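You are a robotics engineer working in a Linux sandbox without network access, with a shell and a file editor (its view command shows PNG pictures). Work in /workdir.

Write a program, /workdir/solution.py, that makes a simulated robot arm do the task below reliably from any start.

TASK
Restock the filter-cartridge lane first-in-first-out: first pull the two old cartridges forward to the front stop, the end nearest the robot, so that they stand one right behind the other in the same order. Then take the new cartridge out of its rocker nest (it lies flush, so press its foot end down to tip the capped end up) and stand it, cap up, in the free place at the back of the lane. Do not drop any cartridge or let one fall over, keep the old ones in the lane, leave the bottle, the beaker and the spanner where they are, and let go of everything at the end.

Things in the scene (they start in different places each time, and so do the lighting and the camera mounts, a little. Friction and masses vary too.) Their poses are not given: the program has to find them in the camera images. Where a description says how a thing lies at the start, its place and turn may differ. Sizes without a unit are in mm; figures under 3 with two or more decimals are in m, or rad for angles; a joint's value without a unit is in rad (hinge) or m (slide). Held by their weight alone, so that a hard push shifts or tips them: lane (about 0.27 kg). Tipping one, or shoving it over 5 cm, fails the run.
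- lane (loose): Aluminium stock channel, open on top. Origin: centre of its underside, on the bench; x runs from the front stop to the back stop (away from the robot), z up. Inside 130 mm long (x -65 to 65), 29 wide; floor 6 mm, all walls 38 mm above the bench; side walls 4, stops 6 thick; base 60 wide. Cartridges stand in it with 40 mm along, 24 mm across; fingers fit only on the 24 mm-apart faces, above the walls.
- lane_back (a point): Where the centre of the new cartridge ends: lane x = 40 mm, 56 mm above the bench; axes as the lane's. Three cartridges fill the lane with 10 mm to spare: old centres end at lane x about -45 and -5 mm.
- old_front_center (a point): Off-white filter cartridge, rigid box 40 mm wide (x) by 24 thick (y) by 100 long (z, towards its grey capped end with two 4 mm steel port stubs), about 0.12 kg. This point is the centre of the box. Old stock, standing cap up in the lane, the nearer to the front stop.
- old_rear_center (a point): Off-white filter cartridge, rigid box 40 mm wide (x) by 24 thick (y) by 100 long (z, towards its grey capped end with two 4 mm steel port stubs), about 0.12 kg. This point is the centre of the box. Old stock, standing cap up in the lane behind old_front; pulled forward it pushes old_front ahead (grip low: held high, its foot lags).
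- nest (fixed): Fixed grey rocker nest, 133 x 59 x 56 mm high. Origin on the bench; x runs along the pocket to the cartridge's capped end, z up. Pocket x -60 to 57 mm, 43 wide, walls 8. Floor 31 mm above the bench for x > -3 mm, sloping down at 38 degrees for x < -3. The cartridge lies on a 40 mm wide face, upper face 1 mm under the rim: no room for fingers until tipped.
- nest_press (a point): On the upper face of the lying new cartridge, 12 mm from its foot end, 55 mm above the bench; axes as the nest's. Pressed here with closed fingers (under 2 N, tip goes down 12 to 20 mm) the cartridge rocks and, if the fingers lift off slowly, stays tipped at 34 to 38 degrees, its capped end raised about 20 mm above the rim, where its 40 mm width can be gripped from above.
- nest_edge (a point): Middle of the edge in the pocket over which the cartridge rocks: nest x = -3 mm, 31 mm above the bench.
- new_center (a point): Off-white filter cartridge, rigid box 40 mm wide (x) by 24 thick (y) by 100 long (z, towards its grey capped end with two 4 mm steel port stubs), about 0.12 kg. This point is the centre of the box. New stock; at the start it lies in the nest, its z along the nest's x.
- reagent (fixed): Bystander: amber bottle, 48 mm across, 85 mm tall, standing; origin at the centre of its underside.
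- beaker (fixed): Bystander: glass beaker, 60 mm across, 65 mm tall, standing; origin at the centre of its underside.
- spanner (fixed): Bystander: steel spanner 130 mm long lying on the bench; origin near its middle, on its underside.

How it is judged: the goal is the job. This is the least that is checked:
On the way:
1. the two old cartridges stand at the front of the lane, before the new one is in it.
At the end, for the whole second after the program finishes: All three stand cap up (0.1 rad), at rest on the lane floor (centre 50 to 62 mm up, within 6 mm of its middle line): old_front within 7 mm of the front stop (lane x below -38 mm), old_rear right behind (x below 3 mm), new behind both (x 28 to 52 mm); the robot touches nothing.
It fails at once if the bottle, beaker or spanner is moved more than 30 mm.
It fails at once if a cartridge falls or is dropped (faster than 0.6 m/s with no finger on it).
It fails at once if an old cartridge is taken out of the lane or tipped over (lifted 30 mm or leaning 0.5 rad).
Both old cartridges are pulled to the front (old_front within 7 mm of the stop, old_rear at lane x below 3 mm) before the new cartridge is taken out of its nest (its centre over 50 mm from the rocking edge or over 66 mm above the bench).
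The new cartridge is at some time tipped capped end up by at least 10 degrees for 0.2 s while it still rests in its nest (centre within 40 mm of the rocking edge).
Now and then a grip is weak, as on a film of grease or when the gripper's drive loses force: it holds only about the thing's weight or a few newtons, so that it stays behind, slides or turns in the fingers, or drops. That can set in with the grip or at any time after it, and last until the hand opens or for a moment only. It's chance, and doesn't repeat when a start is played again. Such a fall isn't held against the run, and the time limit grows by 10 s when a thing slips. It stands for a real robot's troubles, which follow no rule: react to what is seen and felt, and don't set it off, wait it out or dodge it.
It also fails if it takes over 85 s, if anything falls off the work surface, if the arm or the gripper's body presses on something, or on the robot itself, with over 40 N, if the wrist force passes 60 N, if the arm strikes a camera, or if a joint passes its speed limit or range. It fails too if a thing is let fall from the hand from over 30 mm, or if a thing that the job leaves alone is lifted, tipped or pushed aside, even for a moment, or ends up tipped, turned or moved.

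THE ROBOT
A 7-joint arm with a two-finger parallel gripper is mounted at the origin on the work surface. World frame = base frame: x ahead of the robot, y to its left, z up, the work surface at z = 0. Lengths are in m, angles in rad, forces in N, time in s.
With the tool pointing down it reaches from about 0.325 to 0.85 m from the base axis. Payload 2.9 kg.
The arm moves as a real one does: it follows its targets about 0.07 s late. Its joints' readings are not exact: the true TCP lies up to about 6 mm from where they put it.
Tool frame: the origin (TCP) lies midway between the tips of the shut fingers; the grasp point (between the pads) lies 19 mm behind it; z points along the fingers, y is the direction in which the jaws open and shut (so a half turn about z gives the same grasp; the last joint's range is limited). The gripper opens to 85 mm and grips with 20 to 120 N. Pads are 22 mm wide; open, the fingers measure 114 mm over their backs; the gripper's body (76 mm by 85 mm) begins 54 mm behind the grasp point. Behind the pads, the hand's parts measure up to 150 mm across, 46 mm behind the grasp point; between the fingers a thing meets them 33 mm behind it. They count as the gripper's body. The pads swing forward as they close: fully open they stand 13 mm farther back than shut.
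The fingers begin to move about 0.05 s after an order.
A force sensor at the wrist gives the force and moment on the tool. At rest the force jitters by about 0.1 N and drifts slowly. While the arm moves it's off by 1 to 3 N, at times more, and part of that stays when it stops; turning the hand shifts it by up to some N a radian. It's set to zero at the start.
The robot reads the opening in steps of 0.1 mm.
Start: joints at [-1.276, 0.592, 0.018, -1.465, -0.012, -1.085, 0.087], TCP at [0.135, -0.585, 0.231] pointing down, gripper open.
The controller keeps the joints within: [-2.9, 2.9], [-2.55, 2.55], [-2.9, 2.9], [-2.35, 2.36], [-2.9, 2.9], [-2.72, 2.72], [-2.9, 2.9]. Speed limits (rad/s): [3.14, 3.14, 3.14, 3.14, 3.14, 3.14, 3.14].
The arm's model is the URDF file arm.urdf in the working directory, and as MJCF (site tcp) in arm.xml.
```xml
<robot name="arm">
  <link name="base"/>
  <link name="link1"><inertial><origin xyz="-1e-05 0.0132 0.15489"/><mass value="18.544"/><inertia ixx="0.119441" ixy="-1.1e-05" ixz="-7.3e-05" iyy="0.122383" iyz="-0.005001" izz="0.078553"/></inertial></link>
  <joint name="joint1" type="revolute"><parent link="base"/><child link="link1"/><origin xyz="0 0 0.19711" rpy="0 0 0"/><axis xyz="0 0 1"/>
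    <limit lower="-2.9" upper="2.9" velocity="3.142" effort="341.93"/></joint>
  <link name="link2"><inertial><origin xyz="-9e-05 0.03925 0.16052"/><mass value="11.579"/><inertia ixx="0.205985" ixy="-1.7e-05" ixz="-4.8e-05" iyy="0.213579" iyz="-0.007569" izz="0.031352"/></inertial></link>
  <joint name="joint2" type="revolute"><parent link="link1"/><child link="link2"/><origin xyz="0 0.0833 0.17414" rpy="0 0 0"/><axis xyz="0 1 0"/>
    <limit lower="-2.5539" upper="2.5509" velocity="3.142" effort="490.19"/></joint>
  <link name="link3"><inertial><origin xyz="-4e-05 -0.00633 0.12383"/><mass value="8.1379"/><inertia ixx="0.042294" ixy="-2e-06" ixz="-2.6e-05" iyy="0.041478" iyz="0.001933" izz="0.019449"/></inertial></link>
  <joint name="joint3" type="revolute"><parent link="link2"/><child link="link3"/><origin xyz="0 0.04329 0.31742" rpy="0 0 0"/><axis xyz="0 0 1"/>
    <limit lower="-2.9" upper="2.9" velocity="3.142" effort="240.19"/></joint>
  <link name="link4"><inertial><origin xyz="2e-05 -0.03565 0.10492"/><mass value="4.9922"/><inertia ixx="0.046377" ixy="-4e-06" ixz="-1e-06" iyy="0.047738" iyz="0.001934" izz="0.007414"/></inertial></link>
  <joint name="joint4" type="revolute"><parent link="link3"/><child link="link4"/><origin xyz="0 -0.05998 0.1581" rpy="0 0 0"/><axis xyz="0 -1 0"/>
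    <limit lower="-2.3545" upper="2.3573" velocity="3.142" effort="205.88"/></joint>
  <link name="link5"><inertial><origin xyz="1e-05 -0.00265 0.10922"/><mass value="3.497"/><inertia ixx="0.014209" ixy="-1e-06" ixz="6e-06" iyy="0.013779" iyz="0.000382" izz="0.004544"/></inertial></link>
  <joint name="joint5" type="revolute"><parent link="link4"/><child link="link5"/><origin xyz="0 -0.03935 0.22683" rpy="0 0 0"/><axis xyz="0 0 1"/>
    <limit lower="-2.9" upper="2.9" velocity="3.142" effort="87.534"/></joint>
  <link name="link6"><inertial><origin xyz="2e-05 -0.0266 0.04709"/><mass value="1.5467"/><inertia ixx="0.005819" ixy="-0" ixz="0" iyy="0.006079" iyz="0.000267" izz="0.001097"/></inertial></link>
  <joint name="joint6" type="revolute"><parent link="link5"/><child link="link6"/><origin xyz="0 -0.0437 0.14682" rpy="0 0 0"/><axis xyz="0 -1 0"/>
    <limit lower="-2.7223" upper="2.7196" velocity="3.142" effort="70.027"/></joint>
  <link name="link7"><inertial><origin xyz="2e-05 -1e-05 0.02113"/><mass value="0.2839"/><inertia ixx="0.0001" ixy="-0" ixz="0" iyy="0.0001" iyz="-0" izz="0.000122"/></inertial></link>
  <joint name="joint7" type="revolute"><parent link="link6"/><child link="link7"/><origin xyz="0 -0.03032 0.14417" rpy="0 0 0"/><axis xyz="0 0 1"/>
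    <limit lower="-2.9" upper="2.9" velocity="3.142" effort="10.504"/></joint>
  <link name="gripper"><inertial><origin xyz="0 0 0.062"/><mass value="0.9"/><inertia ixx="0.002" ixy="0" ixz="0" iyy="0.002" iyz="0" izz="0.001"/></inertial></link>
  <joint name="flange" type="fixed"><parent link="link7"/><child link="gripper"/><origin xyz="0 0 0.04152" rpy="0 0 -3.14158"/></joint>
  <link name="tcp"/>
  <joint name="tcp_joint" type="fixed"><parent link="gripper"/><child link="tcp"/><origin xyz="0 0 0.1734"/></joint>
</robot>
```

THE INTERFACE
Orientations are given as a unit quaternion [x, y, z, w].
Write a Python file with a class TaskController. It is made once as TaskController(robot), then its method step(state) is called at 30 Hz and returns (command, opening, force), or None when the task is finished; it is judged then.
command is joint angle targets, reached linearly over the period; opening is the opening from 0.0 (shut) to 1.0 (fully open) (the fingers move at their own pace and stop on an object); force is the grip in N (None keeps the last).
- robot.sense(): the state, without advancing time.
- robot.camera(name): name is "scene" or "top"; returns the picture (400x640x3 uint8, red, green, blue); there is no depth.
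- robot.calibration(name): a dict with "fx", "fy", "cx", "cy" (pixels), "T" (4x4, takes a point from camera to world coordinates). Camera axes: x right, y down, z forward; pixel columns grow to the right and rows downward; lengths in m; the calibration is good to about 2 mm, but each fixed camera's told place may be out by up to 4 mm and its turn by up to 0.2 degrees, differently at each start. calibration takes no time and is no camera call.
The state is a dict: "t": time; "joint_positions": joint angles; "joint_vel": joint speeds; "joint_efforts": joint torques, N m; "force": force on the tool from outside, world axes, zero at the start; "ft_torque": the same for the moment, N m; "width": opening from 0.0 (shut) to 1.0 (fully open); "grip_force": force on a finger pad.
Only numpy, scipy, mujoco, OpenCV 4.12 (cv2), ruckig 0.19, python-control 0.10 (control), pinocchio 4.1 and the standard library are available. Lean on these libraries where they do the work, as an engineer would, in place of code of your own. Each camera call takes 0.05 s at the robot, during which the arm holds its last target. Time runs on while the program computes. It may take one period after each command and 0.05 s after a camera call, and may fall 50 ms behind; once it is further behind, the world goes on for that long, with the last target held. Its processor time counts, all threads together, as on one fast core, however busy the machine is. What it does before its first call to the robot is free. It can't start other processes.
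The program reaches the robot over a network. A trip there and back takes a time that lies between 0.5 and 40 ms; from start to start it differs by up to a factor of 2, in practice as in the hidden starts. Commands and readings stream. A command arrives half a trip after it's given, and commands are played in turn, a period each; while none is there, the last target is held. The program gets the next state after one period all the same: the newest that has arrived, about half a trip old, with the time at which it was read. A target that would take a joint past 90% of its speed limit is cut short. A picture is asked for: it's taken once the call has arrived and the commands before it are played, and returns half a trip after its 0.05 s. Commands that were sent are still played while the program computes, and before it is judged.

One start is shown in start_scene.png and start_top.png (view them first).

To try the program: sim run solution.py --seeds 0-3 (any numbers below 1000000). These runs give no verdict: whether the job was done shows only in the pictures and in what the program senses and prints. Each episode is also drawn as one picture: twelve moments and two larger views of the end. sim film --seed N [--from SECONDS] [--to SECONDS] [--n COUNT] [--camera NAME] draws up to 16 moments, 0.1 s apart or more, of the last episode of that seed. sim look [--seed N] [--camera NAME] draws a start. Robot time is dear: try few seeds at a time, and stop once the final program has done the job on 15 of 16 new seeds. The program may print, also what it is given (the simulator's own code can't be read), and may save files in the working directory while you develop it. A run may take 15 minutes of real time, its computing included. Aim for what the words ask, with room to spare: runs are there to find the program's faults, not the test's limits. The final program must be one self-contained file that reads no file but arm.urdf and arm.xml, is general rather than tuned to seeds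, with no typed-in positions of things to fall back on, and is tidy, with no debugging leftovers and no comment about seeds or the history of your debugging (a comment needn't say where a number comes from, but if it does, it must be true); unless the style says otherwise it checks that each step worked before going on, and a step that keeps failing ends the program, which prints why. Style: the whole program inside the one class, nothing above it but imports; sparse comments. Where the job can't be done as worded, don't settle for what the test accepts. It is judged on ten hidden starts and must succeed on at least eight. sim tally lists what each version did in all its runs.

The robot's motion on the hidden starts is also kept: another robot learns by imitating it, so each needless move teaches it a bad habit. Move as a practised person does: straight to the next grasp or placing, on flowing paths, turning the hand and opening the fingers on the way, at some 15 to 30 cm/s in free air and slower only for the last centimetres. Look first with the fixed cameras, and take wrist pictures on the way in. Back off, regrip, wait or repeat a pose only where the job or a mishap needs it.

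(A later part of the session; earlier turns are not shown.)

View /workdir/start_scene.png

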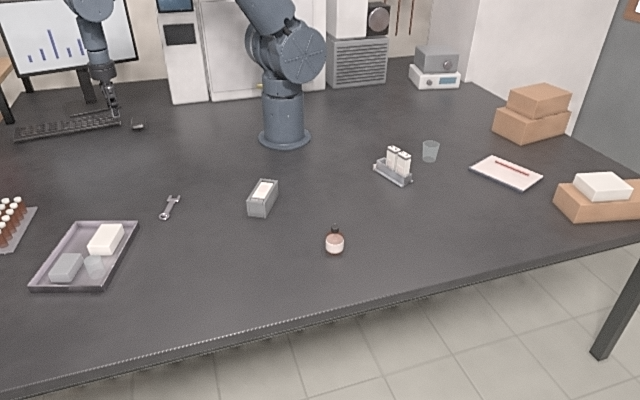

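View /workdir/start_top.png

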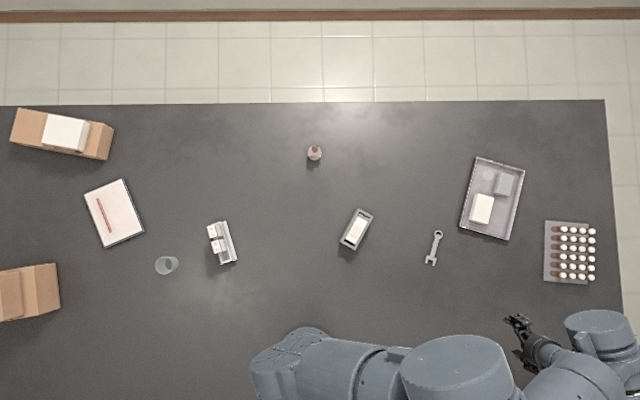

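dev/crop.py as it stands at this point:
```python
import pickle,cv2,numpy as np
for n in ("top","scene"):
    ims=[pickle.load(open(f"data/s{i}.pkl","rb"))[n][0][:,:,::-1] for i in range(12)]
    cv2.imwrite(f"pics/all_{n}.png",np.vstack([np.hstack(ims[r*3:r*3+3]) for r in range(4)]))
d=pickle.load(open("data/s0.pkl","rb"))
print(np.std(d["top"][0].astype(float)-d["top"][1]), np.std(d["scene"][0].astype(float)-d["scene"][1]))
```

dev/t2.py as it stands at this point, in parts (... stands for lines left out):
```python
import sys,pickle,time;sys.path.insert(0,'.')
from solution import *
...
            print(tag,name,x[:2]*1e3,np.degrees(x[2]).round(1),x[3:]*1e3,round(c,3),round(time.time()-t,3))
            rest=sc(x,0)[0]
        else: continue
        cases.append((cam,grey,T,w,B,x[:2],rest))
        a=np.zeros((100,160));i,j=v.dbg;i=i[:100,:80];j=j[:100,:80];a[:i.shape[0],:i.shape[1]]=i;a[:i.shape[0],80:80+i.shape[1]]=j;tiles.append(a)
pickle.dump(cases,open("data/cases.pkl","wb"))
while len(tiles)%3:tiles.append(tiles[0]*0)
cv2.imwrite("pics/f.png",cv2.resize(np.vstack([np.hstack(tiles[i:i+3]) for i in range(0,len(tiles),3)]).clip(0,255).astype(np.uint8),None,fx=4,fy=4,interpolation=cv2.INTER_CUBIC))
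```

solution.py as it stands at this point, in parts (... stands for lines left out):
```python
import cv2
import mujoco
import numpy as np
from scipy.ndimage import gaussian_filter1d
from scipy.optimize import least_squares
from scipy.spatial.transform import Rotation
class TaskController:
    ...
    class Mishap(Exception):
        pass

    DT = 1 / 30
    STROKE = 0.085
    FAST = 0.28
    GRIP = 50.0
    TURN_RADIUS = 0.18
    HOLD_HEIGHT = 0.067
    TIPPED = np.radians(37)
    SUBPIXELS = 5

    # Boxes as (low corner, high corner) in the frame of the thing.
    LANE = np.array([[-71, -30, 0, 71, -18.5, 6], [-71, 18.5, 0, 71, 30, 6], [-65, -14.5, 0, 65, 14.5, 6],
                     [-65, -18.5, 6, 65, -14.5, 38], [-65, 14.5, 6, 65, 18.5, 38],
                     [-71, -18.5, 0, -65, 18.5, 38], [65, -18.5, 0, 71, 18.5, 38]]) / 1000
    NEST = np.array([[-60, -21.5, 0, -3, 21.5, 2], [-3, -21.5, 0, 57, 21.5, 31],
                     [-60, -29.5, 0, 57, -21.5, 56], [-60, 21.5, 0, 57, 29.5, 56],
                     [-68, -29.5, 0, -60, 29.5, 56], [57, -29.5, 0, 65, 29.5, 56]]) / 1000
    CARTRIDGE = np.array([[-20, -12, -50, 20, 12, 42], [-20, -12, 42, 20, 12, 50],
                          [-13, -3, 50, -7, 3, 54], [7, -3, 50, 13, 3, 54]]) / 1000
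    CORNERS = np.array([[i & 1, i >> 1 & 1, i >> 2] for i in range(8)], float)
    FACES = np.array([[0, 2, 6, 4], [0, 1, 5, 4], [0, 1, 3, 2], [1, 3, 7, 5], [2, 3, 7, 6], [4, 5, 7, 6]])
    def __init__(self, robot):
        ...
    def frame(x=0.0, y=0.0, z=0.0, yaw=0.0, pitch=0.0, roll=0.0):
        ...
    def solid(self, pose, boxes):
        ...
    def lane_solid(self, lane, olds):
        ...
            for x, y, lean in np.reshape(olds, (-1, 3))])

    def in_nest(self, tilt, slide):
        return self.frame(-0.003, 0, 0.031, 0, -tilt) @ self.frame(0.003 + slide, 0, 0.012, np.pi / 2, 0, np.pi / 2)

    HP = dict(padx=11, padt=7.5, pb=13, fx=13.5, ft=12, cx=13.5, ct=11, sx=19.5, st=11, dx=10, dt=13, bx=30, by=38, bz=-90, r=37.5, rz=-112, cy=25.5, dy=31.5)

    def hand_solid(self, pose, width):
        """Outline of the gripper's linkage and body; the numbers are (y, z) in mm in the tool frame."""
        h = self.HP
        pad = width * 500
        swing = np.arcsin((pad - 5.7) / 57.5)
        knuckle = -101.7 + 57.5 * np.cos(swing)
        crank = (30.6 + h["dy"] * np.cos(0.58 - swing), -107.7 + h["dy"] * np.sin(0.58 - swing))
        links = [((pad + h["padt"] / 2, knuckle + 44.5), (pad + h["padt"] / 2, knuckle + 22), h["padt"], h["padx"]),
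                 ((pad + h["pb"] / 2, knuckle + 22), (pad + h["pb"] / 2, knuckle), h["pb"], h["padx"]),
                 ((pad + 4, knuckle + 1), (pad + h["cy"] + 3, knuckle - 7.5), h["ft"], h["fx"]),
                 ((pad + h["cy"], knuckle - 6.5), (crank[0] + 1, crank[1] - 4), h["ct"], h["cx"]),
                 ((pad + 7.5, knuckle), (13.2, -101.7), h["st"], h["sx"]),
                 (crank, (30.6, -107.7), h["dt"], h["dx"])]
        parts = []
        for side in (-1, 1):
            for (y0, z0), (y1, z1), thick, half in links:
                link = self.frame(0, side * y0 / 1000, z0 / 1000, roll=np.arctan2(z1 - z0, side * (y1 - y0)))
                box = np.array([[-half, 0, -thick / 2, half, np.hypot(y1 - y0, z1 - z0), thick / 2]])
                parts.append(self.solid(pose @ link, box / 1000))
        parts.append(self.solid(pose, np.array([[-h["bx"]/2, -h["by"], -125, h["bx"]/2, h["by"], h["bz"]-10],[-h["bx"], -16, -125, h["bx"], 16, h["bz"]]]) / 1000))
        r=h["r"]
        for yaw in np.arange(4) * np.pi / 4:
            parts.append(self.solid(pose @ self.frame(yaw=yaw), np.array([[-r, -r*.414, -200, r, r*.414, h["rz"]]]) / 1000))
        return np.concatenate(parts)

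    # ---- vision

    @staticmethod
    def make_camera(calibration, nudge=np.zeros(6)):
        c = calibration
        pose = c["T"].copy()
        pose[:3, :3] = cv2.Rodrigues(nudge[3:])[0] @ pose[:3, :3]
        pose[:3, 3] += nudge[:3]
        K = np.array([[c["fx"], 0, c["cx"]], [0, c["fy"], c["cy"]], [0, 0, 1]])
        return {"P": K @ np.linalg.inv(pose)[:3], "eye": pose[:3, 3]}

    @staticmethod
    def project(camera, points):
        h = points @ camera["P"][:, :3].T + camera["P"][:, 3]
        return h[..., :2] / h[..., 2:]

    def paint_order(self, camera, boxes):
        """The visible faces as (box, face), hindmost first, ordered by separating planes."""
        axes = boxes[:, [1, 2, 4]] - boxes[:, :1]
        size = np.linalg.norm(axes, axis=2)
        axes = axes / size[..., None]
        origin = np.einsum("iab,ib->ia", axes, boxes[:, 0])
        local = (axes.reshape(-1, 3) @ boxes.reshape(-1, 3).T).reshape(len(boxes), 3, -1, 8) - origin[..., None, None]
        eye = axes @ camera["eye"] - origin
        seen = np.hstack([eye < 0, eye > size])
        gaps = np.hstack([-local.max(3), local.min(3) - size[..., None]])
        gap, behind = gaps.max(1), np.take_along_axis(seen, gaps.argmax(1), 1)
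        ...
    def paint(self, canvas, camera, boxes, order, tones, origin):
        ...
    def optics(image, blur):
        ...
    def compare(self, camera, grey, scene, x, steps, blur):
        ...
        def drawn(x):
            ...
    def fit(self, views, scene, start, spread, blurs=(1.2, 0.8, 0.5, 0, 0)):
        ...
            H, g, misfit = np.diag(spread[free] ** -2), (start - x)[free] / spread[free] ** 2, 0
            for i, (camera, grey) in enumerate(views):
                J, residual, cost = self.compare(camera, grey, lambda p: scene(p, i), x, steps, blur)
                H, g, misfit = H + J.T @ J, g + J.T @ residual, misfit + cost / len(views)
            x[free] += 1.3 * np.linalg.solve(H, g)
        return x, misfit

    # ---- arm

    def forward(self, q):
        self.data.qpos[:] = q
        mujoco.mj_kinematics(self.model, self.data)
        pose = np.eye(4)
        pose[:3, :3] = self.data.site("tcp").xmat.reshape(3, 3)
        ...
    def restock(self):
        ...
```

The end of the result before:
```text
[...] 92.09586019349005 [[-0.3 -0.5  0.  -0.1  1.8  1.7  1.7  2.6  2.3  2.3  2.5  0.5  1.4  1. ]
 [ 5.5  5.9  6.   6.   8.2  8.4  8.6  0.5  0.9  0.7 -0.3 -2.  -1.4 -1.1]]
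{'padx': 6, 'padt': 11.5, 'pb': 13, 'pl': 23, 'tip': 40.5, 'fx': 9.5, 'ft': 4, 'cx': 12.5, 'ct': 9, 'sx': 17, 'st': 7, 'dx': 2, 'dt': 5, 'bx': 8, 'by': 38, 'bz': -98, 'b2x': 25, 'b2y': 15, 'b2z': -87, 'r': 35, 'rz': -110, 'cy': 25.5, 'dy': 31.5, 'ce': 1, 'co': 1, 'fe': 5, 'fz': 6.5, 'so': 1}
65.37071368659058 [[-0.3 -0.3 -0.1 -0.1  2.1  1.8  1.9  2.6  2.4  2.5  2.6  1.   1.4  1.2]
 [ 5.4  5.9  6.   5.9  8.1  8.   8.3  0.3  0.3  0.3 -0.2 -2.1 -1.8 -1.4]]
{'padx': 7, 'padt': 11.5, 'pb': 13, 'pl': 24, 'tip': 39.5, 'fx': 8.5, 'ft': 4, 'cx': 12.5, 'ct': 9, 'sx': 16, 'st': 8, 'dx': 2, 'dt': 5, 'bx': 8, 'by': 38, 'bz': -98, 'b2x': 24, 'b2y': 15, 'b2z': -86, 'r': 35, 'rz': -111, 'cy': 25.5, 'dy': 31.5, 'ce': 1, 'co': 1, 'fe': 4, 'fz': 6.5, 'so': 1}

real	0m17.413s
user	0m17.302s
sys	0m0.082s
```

```bash
cd /workdir; python - <<'E'
s=open('solution.py').read()
a=s.index('    HP = dict');b=s.index('    # ---- vision')
s=s[:a]+'''    def hand_solid(self, pose, width):
        """The gripper as it shows in the pictures: links from (y, z) to (y, z) in mm, then its body."""
        pad = width * 500
        swing = np.arcsin((pad - 5.7) / 57.5)
        knuckle = -101.7 + 57.5 * np.cos(swing)
        crank = (31.6 + 31.5 * np.cos(0.58 - swing), -108.2 + 31.5 * np.sin(0.58 - swing))
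        links = [((pad + 6, knuckle + 40), (pad + 6, knuckle), 12, 8),
                 ((pad + 4, knuckle + 1), (pad + 29.5, knuckle - 6.5), 4, 8.5),
                 ((pad + 25.5, knuckle - 6.5), crank, 9, 12.5),
                 ((pad + 8.5, knuckle), (14.2, -101.7), 8, 16),
                 (crank, (30.6, -107.7), 5, 2)]
        parts = []
        for side in (-1, 1):
            for (y0, z0), (y1, z1), thick, half in links:
                link = self.frame(0, side * y0 / 1000, z0 / 1000, roll=np.arctan2(z1 - z0, side * (y1 - y0)))
                box = np.array([[-half, 0, -thick / 2, half, np.hypot(y1 - y0, z1 - z0), thick / 2]])
                parts.append(self.solid(pose @ link, box / 1000))
        parts.append(self.solid(pose, self.PALM))
        parts += [self.solid(pose @ self.frame(yaw=yaw), self.BARREL) for yaw in np.arange(4) * np.pi / 4]
        return np.concatenate(parts)

    def standing(self, x, y, yaw):
        return self.frame(x, y, 0.05, yaw)

    def lane_pose(self):
        return self.frame(*self.lane[:2], 0, self.lane[2])

    def downward(self, base, x, y, z):
        """Tool pose at a point of base, pointing down, jaws along base's y, the wrist least turned."""
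        pose = base @ self.frame(x, y, z, pitch=np.pi)
        return pose if pose[:2, 0] @ pose[:2, 3] < 0 else pose @ self.frame(yaw=np.pi)

    def raised(self, pose, dz):
        return self.frame(z=dz) @ pose

    def blend(self, a, b, share):
        pose = a + share * (b - a)
        pose[:3, :3] = cv2.Rodrigues(share * cv2.Rodrigues(b[:3, :3] @ a[:3, :3].T)[0])[0] @ a[:3, :3]
        return pose

    def tallest_between(self, a, b, margin):
        run, points = b[:2, 3] - a[:2, 3], self.obstacles[:, :2] - a[:2, 3]
        along = np.clip(points @ run / (run @ run + 1e-9), 0, 1)
        near = np.linalg.norm(points - along[:, None] * run, axis=1) < margin
        return self.obstacles[near, 2].max(initial=0)

'''+s[b:]
s=s.replace('''    CORNERS =''','''    PALM = np.array([[-8, -38, -125, 8, 38, -98], [-24, -15, -125, 24, 15, -86]]) / 1000
    BARREL = np.array([[-35, -14.5, -220, 35, 14.5, -111]]) / 1000
    NOTHING = np.zeros((0, 8, 3))
    CORNERS =''').replace('hand[:14]','hand[:12]')
a=s.index('    # ---- arm')
s=s[:a]+'''    def picture(self, name):
        self.colour = self.robot.camera(name)
        self.state = self.robot.sense()
        return self.cameras[name], cv2.cvtColor(self.colour, cv2.COLOR_RGB2GRAY).astype(np.float32)

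    def silhouette(self, camera, boxes, grow):
        mask = np.zeros(self.colour.shape[:2], np.uint8)
        for box in self.project(camera, boxes):
            cv2.fillConvexPoly(mask, cv2.convexHull(np.rint(box).astype(np.int32)), 1)
        return cv2.dilate(mask, None, iterations=grow) > 0

    @staticmethod
    def on_plane(camera, pixels, z):
        rays = np.c_[pixels, np.ones(len(pixels))] @ np.linalg.inv(camera["P"][:, :3]).T
        return camera["eye"] + rays * (z - camera["eye"][2]) / rays[:, 2:]

    def search(self, views, outlines, avoid=None):
        """Best (x, y, yaw) in the arm's reach for level rectangles (z, x0, x1, half width, weight of the ends)."""
        cell, size, best = 0.003, (200, 280), (-np.inf, None)
        for yaw in np.radians(np.arange(-54, 55, 6)):
            grid = self.frame(0.58, 0, 0, yaw) @ self.frame(-size[0] * cell / 2, -size[1] * cell / 2)
            total = np.zeros(size[::-1], np.float32)
            for camera, grey in views:
                score = np.zeros_like(total)
                for z, x0, x1, half, ends in outlines:
                    warp = camera["P"] @ grid @ np.array([[cell, 0, 0], [0, cell, 0], [0, 0, z], [0, 0, 1]])
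                    flat = cv2.warpPerspective(grey, warp, size, flags=cv2.INTER_LINEAR | cv2.WARP_INVERSE_MAP,
                                               borderMode=cv2.BORDER_REPLICATE)
                    gx, gy = (np.sqrt(np.abs(g)) for g in (cv2.Sobel(flat, -1, 1, 0), cv2.Sobel(flat, -1, 0, 1)))
                    sides = cv2.blur(gy - 0.7 * gx, (int((x1 - x0) / cell) - 2 | 1, 1))
                    fronts = cv2.blur(gx - 0.7 * gy, (1, int(2 * half / cell) - 2 | 1))
                    for y, x in ((-half, x0), (half, x1)):
                        score += np.roll(sides, (-round(y / cell), -round((x0 + x1) / 2 / cell)), (0, 1))
                        score += ends * np.roll(fronts, -round(x / cell), 1)
                total += cv2.dilate(score, None) + 0.2 * score
            if avoid is not None:
                spot = np.linalg.solve(grid, [*avoid, 0, 1])[:2] / cell
                cv2.circle(total, np.rint(spot).astype(int).tolist(), round(0.08 / cell), 0, -1)
            _, peak, _, (i, j) = cv2.minMaxLoc(total)
            if peak > best[0]:
                best = peak, np.r_[(grid @ [i * cell, j * cell, 0, 1])[:2], yaw]
        return best[1]

    def outline_score(self, view, poses, hidden):
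        """How well the edges of a cartridge at each of the poses lie on edges in the picture."""
        camera, grey = view
        gx, gy = (cv2.Sobel(grey, -1, *d, scale=1 / 8) * ~hidden for d in ((1, 0), (0, 1)))
        half = np.array([0.02, 0.012, 0.05])
        uv = self.project(camera, ((2 * self.CORNERS - 1) * half) @ poses[:, :3, :3].transpose(0, 2, 1) + poses[:, None, :3, 3])
        eye = np.einsum("nab,na->nb", poses[:, :3, :3], camera["eye"] - poses[:, :3, 3])
        score = np.zeros(len(poses))
        for axis in range(3):
            for corner in np.flatnonzero(self.CORNERS[:, axis] == 0):
                seen = np.delete(eye * (2 * self.CORNERS[corner] - 1) > half, axis, 1).any(1)
                a, run = uv[:, corner], uv[:, corner + (1 << axis)] - uv[:, corner]
                shares = np.linspace(0.1, 0.9, 8 if axis == 2 else 3)
                u, v = (a.T[..., None] + run.T[..., None] * shares).astype(np.float32)
                dx, dy = (cv2.remap(g, u, v, cv2.INTER_LINEAR) for g in (gx, gy))
                length = np.linalg.norm(run, axis=1) + 1e-9
                tx, ty = (run.T / length)[..., None].astype(np.float32)
                across, along = np.sqrt(np.abs(dx * ty - dy * tx)), np.sqrt(np.abs(dx * tx + dy * ty))
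                score += seen * length * (across - 0.8 * along).mean(1)
        return score

    def stands_out(self, colour):
        """Pixels brighter or more amber than the bench around them; shadows are neither."""
        rgb = cv2.blur(colour, (2, 2))
        excess = rgb.astype(np.int16) - cv2.medianBlur(rgb, 25)
        return (excess[..., 1] > 16) | (excess[..., 0] - excess[..., 2] > 12)

    def survey(self):
        names = ("top", "scene")
        told = [self.robot.calibration(name) for name in names]
        self.cameras = {name: self.make_camera(c) for name, c in zip(names, told)}
        views, colours = [], []
        for name in names:
            views.append(self.picture(name))
            colours.append(self.colour)
        blurs = (1.5, 1.5, 1.2, 1.0, 0.7, 0.5, 0, 0, 0)

        def nest_scene(p, i):
            pose = self.frame(*p[2 * i:2 * i + 2], 0, p[4])
            lying = self.solid(pose @ self.in_nest(0, p[5]), self.CARTRIDGE)
            return np.concatenate([self.solid(pose, self.NEST), lying]), self.NOTHING, self.NOTHING

        def lane_scene(p, i):
            return self.lane_solid(p[[2 * i, 2 * i + 1, 4]], p[5:]), self.NOTHING, self.NOTHING

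        # Each camera gets a position of its own for a thing; their disagreement then corrects the cameras.
        rough = self.search(views, [(0.056, -0.068, 0.065, 0.0295, 1), (0.056, -0.05, 0.042, 0.02, 1)])
        nest, nest_misfit = self.fit(views, nest_scene, np.r_[rough[:2], rough, 0], [0.02] * 4 + [0.2, 0.001], blurs)
        rough = self.search(views, [(0.006, -0.071, 0.071, 0.03, 0.7), (0.038, -0.071, 0.071, 0.0185, 0.5),
                                    (0.106, -0.025, 0.055, 0.012, 0)], avoid=nest[:2])
        apart = (nest[2:4] - nest[:2]) / 2
        lane, lane_misfit = self.fit(views, lane_scene, np.r_[rough[:2] - apart, rough[:2] + apart, rough[2], -0.013, 0, 0, 0.04, 0, 0],
                                     [0.02] * 4 + [0.2] + [0.02, 0.001, 0] * 2, blurs)
        print("DBG survey", nest, lane, nest_misfit, lane_misfit, (nest[2:4] - nest[:2]) * 1e3, (lane[2:4] - lane[:2]) * 1e3)
        if max(nest_misfit, lane_misfit) > 0.8:
            raise self.Mishap("the lane and the nest are not both in sight")
        pixels = [self.project(camera, np.array([[*thing[2 * i:2 * i + 2], 0.045] for thing in (nest, lane)]))
                  for i, (camera, _) in enumerate(views)]
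        sigma = np.repeat([0.0025, 0.002], 3)

        def disagreement(p):
            points = np.c_[p[12:].reshape(2, 2), [0.045] * 2]
            errors = [self.project(self.make_camera(c, n * sigma), points) - uv
                      for c, n, uv in zip(told, p[:12].reshape(2, 6), pixels)]
            return np.r_[p[:12], np.ravel(errors) / 0.15]

        p = least_squares(disagreement, np.r_[np.zeros(12), nest[:2], lane[:2]], method="lm").x
        self.cameras = {name: self.make_camera(c, n * sigma) for name, c, n in zip(names, told, p[:12].reshape(2, 6))}
        self.nest = self.frame(*p[12:14], 0, nest[4])
        self.new = self.nest @ self.in_nest(0, nest[5])
        self.lane, self.olds = np.r_[p[14:], lane[4]], lane[5:].reshape(2, 3)
        self.first = {name: grey for name, (_, grey) in zip(names, views)}
        self.busy = {name: self.stands_out(colour) for name, colour in zip(names, colours)}

        top = self.cameras["top"]
        clutter = self.busy["top"] & ~self.silhouette(top, self.fixtures(), 3)
        points = [self.on_plane(top, np.argwhere(clutter)[::3, ::-1], 0.04) + [0, 0, 0.045]]
        for pose, height in ((self.nest, 0.056), (self.lane_pose(), 0.11)):
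            footprint = np.mgrid[-0.07:0.07:15j, -0.03:0.03:3j, height:height:1j].reshape(3, -1).T
            points.append(footprint @ pose[:3, :3].T + pose[:3, 3])
        self.obstacles = np.concatenate(points)
        self.obstacles = self.obstacles[np.linalg.norm(self.obstacles[:, :2] - self.lane[:2], axis=1) < 0.5]

    def fixtures(self):
        return np.concatenate([self.lane_solid(self.lane, self.olds), self.solid(self.nest, self.NEST)])

    def hand_now(self):
        return self.hand_solid(self.felt(), self.width())

    def see_hand(self, view, things, spread=0.002):
        """Corrects the offset between where the joints put the hand and where the camera sees it."""
        hand = self.hand_now()
        shift, misfit = self.fit([view], lambda p, _: (self.NOTHING, things, hand + p), np.zeros(3),
                                 np.array([1, 1, 0.7]) * spread, (1.5, 1.0, 0.5, 0, 0))
        self.bias += shift
        print("DBG hand", self.bias * 1e3, misfit)

    # ---- arm

    def forward(self, q):
        self.data.qpos[:] = q
        mujoco.mj_kinematics(self.model, self.data)
        pose = np.eye(4)
        pose[:3, :3] = self.data.site_xmat[0].reshape(3, 3)
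        pose[:3, 3] = self.data.site_xpos[0] + self.bias
        return pose

    def felt(self):
        return self.forward(self.state["joint_positions"])

    def commanded(self):
        return self.forward(self.q)

    def width(self):
        return self.state["width"] * self.STROKE

    def inverse(self, pose, q, rounds=2):
        J, ease = np.zeros((6, 7)), np.array([1, 1, 0.15, 1, 1, 1, 2])
        for _ in range(rounds):
            now = self.forward(q)
            mujoco.mj_comPos(self.model, self.data)
            mujoco.mj_jacSite(self.model, self.data, J[:3], J[3:], 0)
            turn = now[:3, :3] @ pose[:3, :3].T
            error = np.r_[pose[:3, 3] - now[:3, 3], 0.5 * (turn.T - turn)[[2, 0, 1], [1, 2, 0]]]
            q = q + ease * (J.T @ np.linalg.solve((J * ease) @ J.T + 1e-5 * np.eye(6), error))
        return q

    def within_limits(self, q, margin):
        return np.all(np.abs(q) < self.model.jnt_range[:, 1] - margin) and np.all(q[..., 3] < -0.3 - margin)

    def effort(self, poses):
        """Joint travel needed to pass through the poses; infinite if the arm cannot."""
        q, travel = self.q, 0.0
        for a, b in zip([self.commanded()] + poses, poses):
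            for share in np.linspace(0.125, 1, 8):
                last, q = q, self.inverse(self.blend(a, b, share), q, 3)
                travel += np.abs(q - last).max()
                if not self.within_limits(q, 0.12):
                    return np.inf
        return travel

    def plan(self, legs, ref):
        """Joint targets per period, with their leg numbers, that take the frame ref (fixed in the tool)
        along legs of (end pose, speed, radius by which the corner is rounded)."""
        start = self.commanded() @ ref
        poses = np.array([start] + [leg[0] for leg in legs])
        origin = Rotation.from_matrix(start[:3, :3])
        knots = np.c_[poses[:, :3, 3], self.TURN_RADIUS * (Rotation.from_matrix(poses[:, :3, :3]) * origin.inv()).as_rotvec()]
        lengths = np.maximum(np.linalg.norm(np.diff(knots, axis=0), axis=1), 1e-5)
        marks = np.r_[0, np.cumsum(lengths)]
        s = np.linspace(0, marks[-1], int(marks[-1] / 0.0005) + 5)
        leg = np.clip(np.searchsorted(marks, s) - 1, 0, len(legs) - 1)
        path = np.column_stack([np.interp(s, marks, k) for k in knots.T])
        bends = np.diff(np.diff(knots, axis=0) / lengths[:, None], axis=0)
        for i, bend in enumerate(bends):
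            radius = max(min(legs[i][2], lengths[i], lengths[i + 1]), 1e-6)
            path += np.outer(np.maximum(radius - np.abs(s - marks[i + 1]), 0) ** 2 / (4 * radius), bend)

        ds = np.maximum(np.linalg.norm(np.diff(path, axis=0), axis=1), 1e-9)
        curvature = np.r_[0, np.linalg.norm(np.diff(np.diff(path, axis=0) / ds[:, None], axis=0), axis=1) / ds[1:], 0]
        v2 = np.minimum(np.array([item[1] for item in legs])[leg] ** 2, self.ACCELERATION / (curvature + 1e-6))
        v2[[0, -1]] = 0
        gain = 2 * self.ACCELERATION * np.r_[0, np.cumsum(ds)]
        v2 = np.minimum(np.minimum.accumulate(v2 - gain) + gain, np.minimum.accumulate((v2 + gain)[::-1])[::-1] - gain)
        v = np.sqrt(np.maximum(v2, 1e-12))
        times = np.r_[0, np.cumsum(2 * ds / (v[1:] + v[:-1]))]
        ticks = np.arange(0, times[-1] + self.DT, self.DT)
        points = np.column_stack([np.interp(ticks, times, p) for p in path.T])
        targets = np.tile(np.eye(4), (len(ticks), 1, 1))
        targets[:, :3, 3] = points[:, :3]
        targets[:, :3, :3] = (Rotation.from_rotvec(points[:, 3:] / self.TURN_RADIUS) * origin).as_matrix()
        joints = [self.q]
        for target in targets[1:] @ np.linalg.inv(ref):
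            joints.append(self.inverse(target, joints[-1]))
        joints = np.array(joints)
        if not self.within_limits(joints, 0.02):
            raise self.Mishap("a move lies out of the arm's reach")

        slowed = np.r_[0, np.cumsum(np.maximum(self.DT, np.abs(np.diff(joints, axis=0)).max(1) / self.JOINT_SPEED))]
        clock = np.arange(0, slowed[-1] + 2.5 * self.DT, self.DT)
        joints = gaussian_filter1d(np.column_stack([np.interp(clock, slowed, j) for j in joints.T]), 1.3, 0, mode="nearest", radius=2)
        return joints, leg[np.searchsorted(times, np.interp(clock, slowed, ticks)).clip(0, len(leg) - 1)]

    def move(self, legs, ref=np.eye(4), fingers=None, touch=None, holding=None):
        """Follows the legs. fingers maps a leg's number to the opening ordered as it begins. From leg number
        touch on, support from below ends the move and gives True. holding is the width of what is carried."""
        joints, numbers = self.plan(legs, ref)
        forces = [self.state["force"]]
        for i, number in enumerate(numbers):
            self.opening = (fingers or {}).get(number, self.opening)
            forces.append(self.state["force"])
            push = forces[-1] - np.median(forces[-12:-1], axis=0)
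            if touch is not None and number >= touch and push[2] > 2.8:
                yield from self.give_way(np.array([0, 0, 0.0004]))
                return True
            if i > 12 and np.linalg.norm(push) > 12:
                yield from self.give_way(0.002 * push / np.linalg.norm(push))
                raise self.Mishap("the hand ran into something")
            if holding and self.width() < holding - 0.008:
                for ahead in (0, 1, 2, 2, 3):
                    self.q = joints[min(i + ahead, len(joints) - 1)]
                    yield
                raise self.Mishap("the cartridge slipped from the fingers")
            self.q = joints[i]
            yield
        return False

    def give_way(self, offset):
        pose = self.commanded()
        pose[:3, 3] = self.felt()[:3, 3] + offset
        self.q = self.inverse(pose, self.q)
        yield
        yield

    def pause(self, seconds):
        for _ in range(round(seconds / self.DT)):
            yield

    def grip(self, size, pose=None):
        """Closes gently on a thing of that size, easing the hand onto pose meanwhile."""
        start, goal = self.q, self.q if pose is None else self.inverse(pose, self.q, 3)
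        for tick in range(1, 60):
            self.q = start + (goal - start) * (0.5 - 0.5 * np.cos(np.pi * min(tick / 6, 1)))
            self.opening = max(0.0, min(self.opening - 0.07 * self.DT, size + 0.016))
            yield
            if self.state["grip_force"] > 0.8 * self.GRIP or self.opening == 0 and self.width() < size - 0.008:
                break
            if self.opening < size - 0.02 and tick > 30:
                break
        self.opening = 0.0
        print("DBG grip", self.width(), self.state["grip_force"], self.state["force"], self.state["t"])
        if abs(self.width() - size) > 0.004:
            raise self.Mishap("the fingers did not close on the cartridge")
        if self.state["grip_force"] < 0.3 * self.GRIP:
            raise self.Mishap("the grip is weak")

    def release(self, opening, enough):
        self.opening = opening
        for _ in range(20):
            yield
            if self.width() > enough:
                break

    def route(self, above):
        """Legs from wherever the hand is, over everything on the bench, to the pose above."""
        here, legs = self.commanded(), []
        if here[2, 3] < self.CLEAR_HEIGHT - 0.01:
            here = self.raised(here, self.CLEAR_HEIGHT - here[2, 3])
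            legs.append((here, self.FAST, 0.03))
        middle = self.blend(here, above, 0.5)
        radius = np.linalg.norm(middle[:2, 3])
        if radius < 0.43 and np.linalg.norm(above[:2, 3] - here[:2, 3]) > 0.3:
            middle[:2, 3] *= 0.46 / radius
            legs.append((middle, self.FAST, 0.3))
        return legs + [(above, self.FAST, 0.04)]

    # ---- the job

    def see_olds(self, view, hand):
        """Measures the lane and the old cartridges, from where they are believed to be."""
        nest = self.solid(self.nest, self.NEST)
        p, misfit = self.fit([view], lambda p, _: (self.lane_solid(p[:3], p[3:]), nest, hand), np.r_[self.lane, self.olds.ravel()],
                             [0.002, 0.002, 0] + [0.004, 0.001, 0] * 2)
        self.lane, self.olds = p[:3], p[3:].reshape(2, 3)
        print("DBG olds", self.lane * 1e3, self.olds.ravel() * 1e3, misfit)

    def pull_forward(self):
        lane, (x, y, _) = self.lane_pose(), self.olds[1]
        legs = self.route(self.downward(lane, x, y, self.CLEAR_HEIGHT))
        grasp = self.downward(lane, x, y, self.HOLD_HEIGHT)
        yield from self.move(legs + [(self.raised(grasp, 0.012), 0.16, 0), (grasp, 0.06, 0)], fingers={len(legs) - 1: 0.058})
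        self.see_hand(self.picture("scene"), self.fixtures(), 0.004)
        yield from self.grip(0.024, grasp)
        height = self.HOLD_HEIGHT + 0.001
        yield from self.move([(self.downward(lane, x - 0.008, y / 2, height), 0.06, 0.004),
                              (self.downward(lane, 0, 0, height), 0.06, 0),
                              (self.downward(lane, -0.0065, 0, height), 0.025, 0)])
        yield from self.pause(0.1)
        self.picture("scene")
        yield from self.release(0.054, 0.046)
        self.olds = np.array([[-0.045, 0, 0], [-0.005, 0, 0]])
        self.see_olds(self.picture("scene"), self.hand_now())

    def tip_new(self):
        above = self.downward(self.nest, -0.038, 0, 0.064)
        legs = self.route(self.raised(above, self.CLEAR_HEIGHT - 0.064))
        yield from self.move(legs + [(self.raised(above, 0.01), 0.18, 0), (above, 0.06, 0)], fingers={len(legs) - 1: 0.0})
        view = self.picture("scene")
        self.see_hand(view, np.concatenate([self.fixtures(), self.solid(self.new, self.CARTRIDGE)]))
        self.see_olds(view, self.hand_now() + [0, 0, 0])
        hit = yield from self.move([(self.downward(self.nest, -0.038, 0, 0.056), 0.04, 0.003),
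                                    (self.downward(self.nest, -0.0415, 0, 0.041), 0.022, 0)], touch=1)
        print("DBG press", hit, (np.linalg.inv(self.nest) @ self.felt())[:3, 3])
        yield from self.pause(0.1)
        self.new = self.nest @ self.in_nest(self.TIPPED, -0.002)
        here = self.commanded()
        grasp = self.downward(self.nest, 0.018, 0, 0.0605)
        yield from self.move([(self.raised(here, 0.006), 0.025, 0),
                              (self.downward(self.nest, -0.041, 0, 0.064), 0.1, 0.005),
                              (self.downward(self.nest, -0.038, 0, 0.088), 0.1, 0.015),
                              (self.downward(self.nest, 0.018, 0, 0.082), 0.12, 0.02),
                              (grasp, 0.05, 0)], fingers={2: 0.062})
        return grasp

    def standing_places(self, hold):
        """Free places to stand the cartridge beside the lane, best first, the hand leaning away from the lane."""
        lane, places = self.lane_pose(), []
        slot = (lane @ [0.04, 0, 0, 1])[:2]
        crowded = cv2.blur((self.busy["scene"] | self.silhouette(self.cameras["scene"], self.fixtures(), 1)).astype(np.float32), (17, 31))
        for side in (-1, 1):
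            pose = lane @ self.frame(z=0.05, yaw=np.pi / 2 * (abs(hold[1, 1]) > 0.7))
            if side * (pose @ hold)[:3, 2] @ lane[:3, 1] > 0:
                pose = pose @ self.frame(yaw=np.pi)
            points = np.mgrid[-0.15:0.1:26j, side * 0.1:side * 0.18:9j, 0.05:0.05:1j].reshape(3, -1).T @ lane[:3, :3].T + lane[:3, 3]
            xy = points[:, :2]
            room = np.linalg.norm(xy[:, None] - self.obstacles[:, :2], axis=2)
            wanted = np.where(self.obstacles[:, 2] < 0.06, 0.065, np.where(self.obstacles[:, 2] < 0.1, 0.1, 0.07))
            wrist = np.linalg.norm(xy + (pose[:3, :3] @ (hold @ [0, 0, -0.36, 1])[:3])[:2], axis=1)
            u, v = np.rint(self.project(self.cameras["scene"], points)).astype(int).T
            cost = (np.linalg.norm(xy - self.new[:2, 3], axis=1) + 1.5 * np.linalg.norm(xy - slot, axis=1)
                    + 12 * np.maximum(wanted - room, 0).max(1) + 0.3 * crowded[v, u]
                    + 3 * np.maximum(np.abs(wrist - 0.57) - 0.15, 0)
                    + 10 * np.maximum(np.abs(np.linalg.norm(xy, axis=1) - 0.55) - 0.16, 0))
            pose[:3, 3] = points[cost.argmin()]
            places.append((cost.min(), pose))
        return [pose for _, pose in sorted(places, key=lambda place: place[0])]

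    def stand_new(self, size):
        """Lifts the gripped cartridge, rights it and stands it on the bench."""
        hold = np.linalg.inv(self.new) @ self.commanded()
        ref = np.linalg.inv(hold)
        place = next((p for p in self.standing_places(hold) if self.effort([p @ hold]) < np.inf), None)
        if place is None:
            raise self.Mishap("no place to stand the cartridge is in reach")
        print("DBG place", (np.linalg.inv(self.lane_pose()) @ place)[:3, 3])
        height = self.tallest_between(self.new, place, 0.045) + 0.068
        lifted = self.frame(*(0.02 * self.new[:2, 2]), height + 0.008 - self.new[2, 3]) @ self.new
        over = self.blend(lifted, place, 0.9)
        over[:3, 3] = *place[:2, 3], height
        touched = yield from self.move([(self.blend(self.new, lifted, 0.15), 0.06, 0), (lifted, 0.18, 0.02), (over, self.FAST, 0.04),
                                        (self.raised(place, 0.016), 0.16, 0), (self.raised(place, -0.008), 0.02, 0)],
                                       ref, touch=3, holding=size)
        print("DBG stood", touched, (self.felt() @ ref)[:3, 3])
        view = self.picture("scene")
        things = self.fixtures()
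        guess = self.felt() @ ref
        self.see_hand(view, np.concatenate([things, self.solid(guess, self.CARTRIDGE)]))
        guess, hand = self.felt() @ ref, self.hand_now()
        yaw = np.arctan2(guess[1, 0], guess[0, 0])
        p, misfit = self.fit([view], lambda p, _: (self.solid(self.frame(p[0], p[1], 0.05, yaw, 0, p[2]), self.CARTRIDGE), things, hand),
                             [*guess[:2, 3], 0], [0.003, 0.003, 0.1])
        print("DBG new", (p[:2] - guess[:2, 3]) * 1e3, p[2], misfit)
        self.new = self.standing(p[0], p[1], yaw)

    def regrip(self):
        yield from self.release(self.STROKE, 0.058)
        grasp = self.downward(self.new, 0, 0, 0.014)
        pads = self.frame(z=-0.019)
        yield from self.move([(self.blend(self.commanded(), grasp, 0.85) @ pads, self.FAST, 0.01), (grasp @ pads, 0.14, 0)], pads, fingers={1: 0.056})
        yield from self.grip(0.024)

    def insert(self):
        view = self.picture("scene")
        things, hand, tool = self.fixtures(), self.hand_now(), self.felt()

        def upright(p):
            pose = self.frame(*p[:3]) @ tool
            return self.standing(*(pose @ [p[3], 0, 0, 1])[:2], np.arctan2(pose[1, 0], pose[0, 0]))

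        along = (self.new[:3, 3] - tool[:3, 3]) @ tool[:3, 0]
        p, misfit = self.fit([view], lambda p, _: (self.solid(upright(p), self.CARTRIDGE), things, hand + p[:3]),
                             [0, 0, 0, along], [0.002, 0.002, 0.001, 0.002], (1.0, 0.5, 0, 0))
        self.bias += p[:3]
        print("DBG regrip", self.bias * 1e3, along, p[3], misfit)
        ref = np.linalg.inv(self.felt()) @ upright(p)
        start, lane = self.commanded() @ ref, self.lane_pose()
        flip = self.frame(yaw=np.pi * (self.downward(lane, 0, 0, 0)[:3, 0] @ lane[:3, 0] < 0))

        def slot(x, foot):
            return self.lane_pose() @ self.frame(x, 0, foot + 0.05) @ flip

        yield from self.move([(self.raised(start, 0.07), 0.2, 0.04), (slot(0.048, 0.07), 0.22, 0.025), (slot(0.044, 0.049), 0.08, 0)], ref, holding=0.024)
        yield from self.pause(0.1)
        view = self.picture("scene")
        nest, hand, tool = self.solid(self.nest, self.NEST), self.hand_now(), self.felt()

        def held(p):
            return self.frame(*p[:2]) @ tool @ self.frame(z=p[2]) @ ref

        p, misfit = self.fit([view], lambda p, _: (np.concatenate([self.solid(held(p), self.CARTRIDGE), self.lane_solid(p[3:], self.olds)]),
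                                                   nest, hand + [*p[:2], 0]),
                             np.r_[0, 0, 0, self.lane], [0.002, 0.002, 0.002, 0.001, 0.001, 0], (1.0, 0.5, 0, 0))
        print("DBG hover", p[:3] * 1e3, (p[3:] - self.lane) * 1e3, misfit, (np.linalg.inv(self.lane_pose()) @ held(p))[:3, 3])
        self.bias[:2] += p[:2]
        self.lane, ref = p[3:], self.frame(z=p[2]) @ ref
        touched = yield from self.move([(slot(0.041, 0.043), 0.03, 0.002), (slot(0.041, 0.034), 0.022, 0), (slot(0.041, 0.011), 0.06, 0),
                                        (slot(0.041, 0.001), 0.015, 0)], ref, touch=1, holding=0.024)
        foot = (self.felt() @ ref)[2, 3] - 0.05
        print("DBG placed", touched, foot)
        if foot > 0.015:
            raise self.Mishap("the cartridge met the lane's rim")
        yield from self.release(0.05, 0.034)
        here = self.commanded()
        yield from self.move([(self.raised(here, self.CLEAR_HEIGHT - here[2, 3]), 0.2, 0)])
        view = self.picture("scene")
        p, misfit = self.fit([view], lambda p, _: (self.lane_solid(p[:3], p[3:]), nest, self.hand_now()), np.r_[self.lane, self.olds.ravel(), 0.041, 0, 0],
                             [0.002, 0.002, 0] + [0.004, 0.001, 0] * 3)
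        print("DBG end", p * 1e3, misfit)

    def restock(self):
        self.q = self.state["joint_positions"].copy()
        self.survey()
        yield from self.pull_forward()
        yield from self.tip_new()
        yield from self.grip(0.04)
        yield from self.stand_new(0.04)
        yield from self.regrip()
        yield from self.insert()

    def step(self, state):
        self.state = state
        try:
            next(self.job)
        except StopIteration:
            return None
        except self.Mishap as reason:
            print("Stopped:", reason)
            return None
        return self.q, self.opening / self.STROKE, self.GRIP
'''
s=s.replace('''    HOLD_HEIGHT''','''    ACCELERATION = 0.8
    JOINT_SPEED = 1.9
    CLEAR_HEIGHT = 0.142
    HOLD_HEIGHT''',1)
open('solution.py','w').write(s)
E
cat > dev/t4.py <<'E'
import sys,pickle,time;sys.path.insert(0,'.')
from solution import *
np.set_printoptions(precision=4,suppress=True,linewidth=200)
class R:
    def __init__(s,d,k):s.d=d;s.k=k
    def camera(s,n):return s.d[n][s.k]
    def calibration(s,n):return s.d[n+"_cal"]
    def sense(s):return s.d["state"]
T=[]
for i in range(12):
    d=pickle.load(open(f"data/s{i}.pkl","rb"))
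    v=TaskController(R(d,0));t=time.time();v.survey();print(i,time.time()-t,len(v.obstacles))
    im=d["top"][0][:,:,::-1].copy()
    for u in v.project(v.cameras["top"],v.obstacles*[1,1,0]+[0,0,.04]).astype(int): im[u[1],u[0]]=(0,0,255)
    v.new=v.nest@v.in_nest(v.TIPPED,0);hold=np.linalg.inv(v.new)@v.downward(v.nest,.018,0,.06)
    v.q=d["state"]["joint_positions"]
    for k,p in enumerate(v.standing_places(hold)):
        cv2.circle(im,v.project(v.cameras["top"],p[:3,3]).astype(int).tolist(),6,(0,255*(k==0),255*k),1);print("  eff",v.effort([v.downward(v.nest,.018,0,.06),p@hold]))
    T.append(cv2.resize(im[120:300,140:440],None,fx=2,fy=2))
cv2.imwrite("pics/f.png",np.vstack([np.hstack(T[i:i+3]) for i in range(0,12,3)]))
E
OPENBLAS_NUM_THREADS=1 python dev/t4.py
```

View /workdir/pics/f.png

```text
DBG survey [ 0.586   0.1531  0.5708  0.1581  0.1742 -0.0015] [ 0.6619 -0.0784  0.6502 -0.0766 -0.2946 -0.0218 -0.0001  0.      0.0443  0.0003  0.    ] 0.13877484208766297 0.2923608067253498 [-15.2103   4.9641] [-11.6793   1.7502]
0 0.35001063346862793 226
  eff inf
  eff inf
DBG survey [ 0.5863 -0.0515  0.5941 -0.059   0.1534 -0.0013] [ 0.5285  0.1615  0.5372  0.1535  0.2703 -0.0086 -0.0007  0.      0.0354 -0.0012  0.    ] 0.15417121259076222 0.4226902415949021 [ 7.802 -7.531] [ 8.6771 -7.969 ]
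1 0.3747851848602295 343
  eff inf
  eff inf
DBG survey [ 0.6473  0.2123  0.6425  0.2144 -0.1025 -0.0006] [ 0.5656 -0.0942  0.564  -0.0928 -0.2466 -0.0127 -0.0004  0.      0.0419 -0.0006  0.    ] 0.14932184692643805 0.3030756525502818 [-4.8502  2.1194] [-1.5645  1.3439]
2 0.3378453254699707 275
  eff inf
  eff inf
DBG survey [ 0.606  -0.15    0.6079 -0.1483 -0.028  -0.0006] [ 0.567   0.2175  0.5714  0.2155  0.0506 -0.0141  0.0006  0.      0.0347 -0.0002  0.    ] 0.14877708395191733 0.30046603790660825 [1.8811 1.7121] [ 4.3327 -2.0131]
3 0.3610105514526367 364
  eff inf
  eff inf
DBG survey [ 0.5928  0.2256  0.586   0.2302 -0.4306 -0.0002] [ 0.6246 -0.1755  0.6231 -0.175  -0.2509 -0.0112  0.0008  0.      0.0399  0.0015  0.    ] 0.1563285587630333 0.32436863295498897 [-6.8249  4.6169] [-1.5255  0.4613]
4 0.34729933738708496 447
  eff inf
  eff inf
DBG survey [ 0.5625 -0.079   0.5621 -0.0813 -0.4605 -0.0014] [ 0.4592  0.0801  0.4605  0.0764 -0.1332 -0.0079  0.0007  0.      0.0459  0.0002  0.    ] 0.1360544609426632 0.30746839294391837 [-0.4064 -2.2764] [ 1.3776 -3.6438]
5 0.3482091426849365 333
  eff inf
  eff inf
DBG survey [ 0.5139  0.2421  0.5168  0.2422 -0.0407 -0.0012] [ 0.6349 -0.0862  0.6385 -0.0856 -0.0759 -0.009   0.001   0.      0.0364 -0.0007  0.    ] 0.1426381190802189 0.28528237668094586 [2.9061 0.0755] [3.6687 0.5443]
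6 0.3503243923187256 245
  eff inf
  eff inf
DBG survey [ 0.5074 -0.0562  0.5034 -0.0519  0.4095 -0.0003] [ 0.4037  0.2685  0.4028  0.2745 -0.167  -0.0167  0.0008  0.      0.038   0.0002  0.    ] 0.1282752240173422 0.34042269612971104 [-3.9861  4.273 ] [-0.8398  5.9677]
7 0.3583946228027344 497
  eff 4.887427380851521
  eff inf
DBG survey [ 0.4788  0.132   0.4899  0.1307 -0.108  -0.0004] [ 0.5958 -0.0544  0.6066 -0.055   0.1739 -0.0186  0.0009  0.      0.0394 -0.0005  0.    ] 0.15710639223099926 0.3082154396693833 [11.1038 -1.25  ] [10.8652 -0.5536]
8 0.36797428131103516 331
  eff inf
  eff inf
DBG survey [ 0.6155 -0.1141  0.6088 -0.1127  0.1114 -0.0011] [ 0.4738  0.1313  0.4688  0.1311  0.1699 -0.0102  0.0001  0.      0.0394 -0.0006  0.    ] 0.12647331199239692 0.29740999658640077 [-6.6438  1.447 ] [-4.9442 -0.2265]
9 0.3583962917327881 321
  eff inf
  eff inf
DBG survey [ 0.5034  0.0625  0.5066  0.0659  0.0907 -0.0004] [ 0.6222 -0.1073  0.6277 -0.1035 -0.2154 -0.0114  0.0003  0.      0.045   0.0002  0.    ] 0.12476479473212296 0.26318400249022045 [3.1953 3.3928] [5.5044 3.7167]
10 0.3978292942047119 241
  eff inf
  eff inf
DBG survey [ 0.4213  0.1814  0.4223  0.1797 -0.0259 -0.0007] [ 0.4521 -0.0743  0.4566 -0.0779 -0.2744 -0.0174  0.0001  0.      0.0411  0.0006  0.    ] 0.15794752684588897 0.31138160906176227 [ 1.0672 -1.6796] [ 4.4534 -3.5328]
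11 0.3601808547973633 453
  eff inf
  eff inf
```

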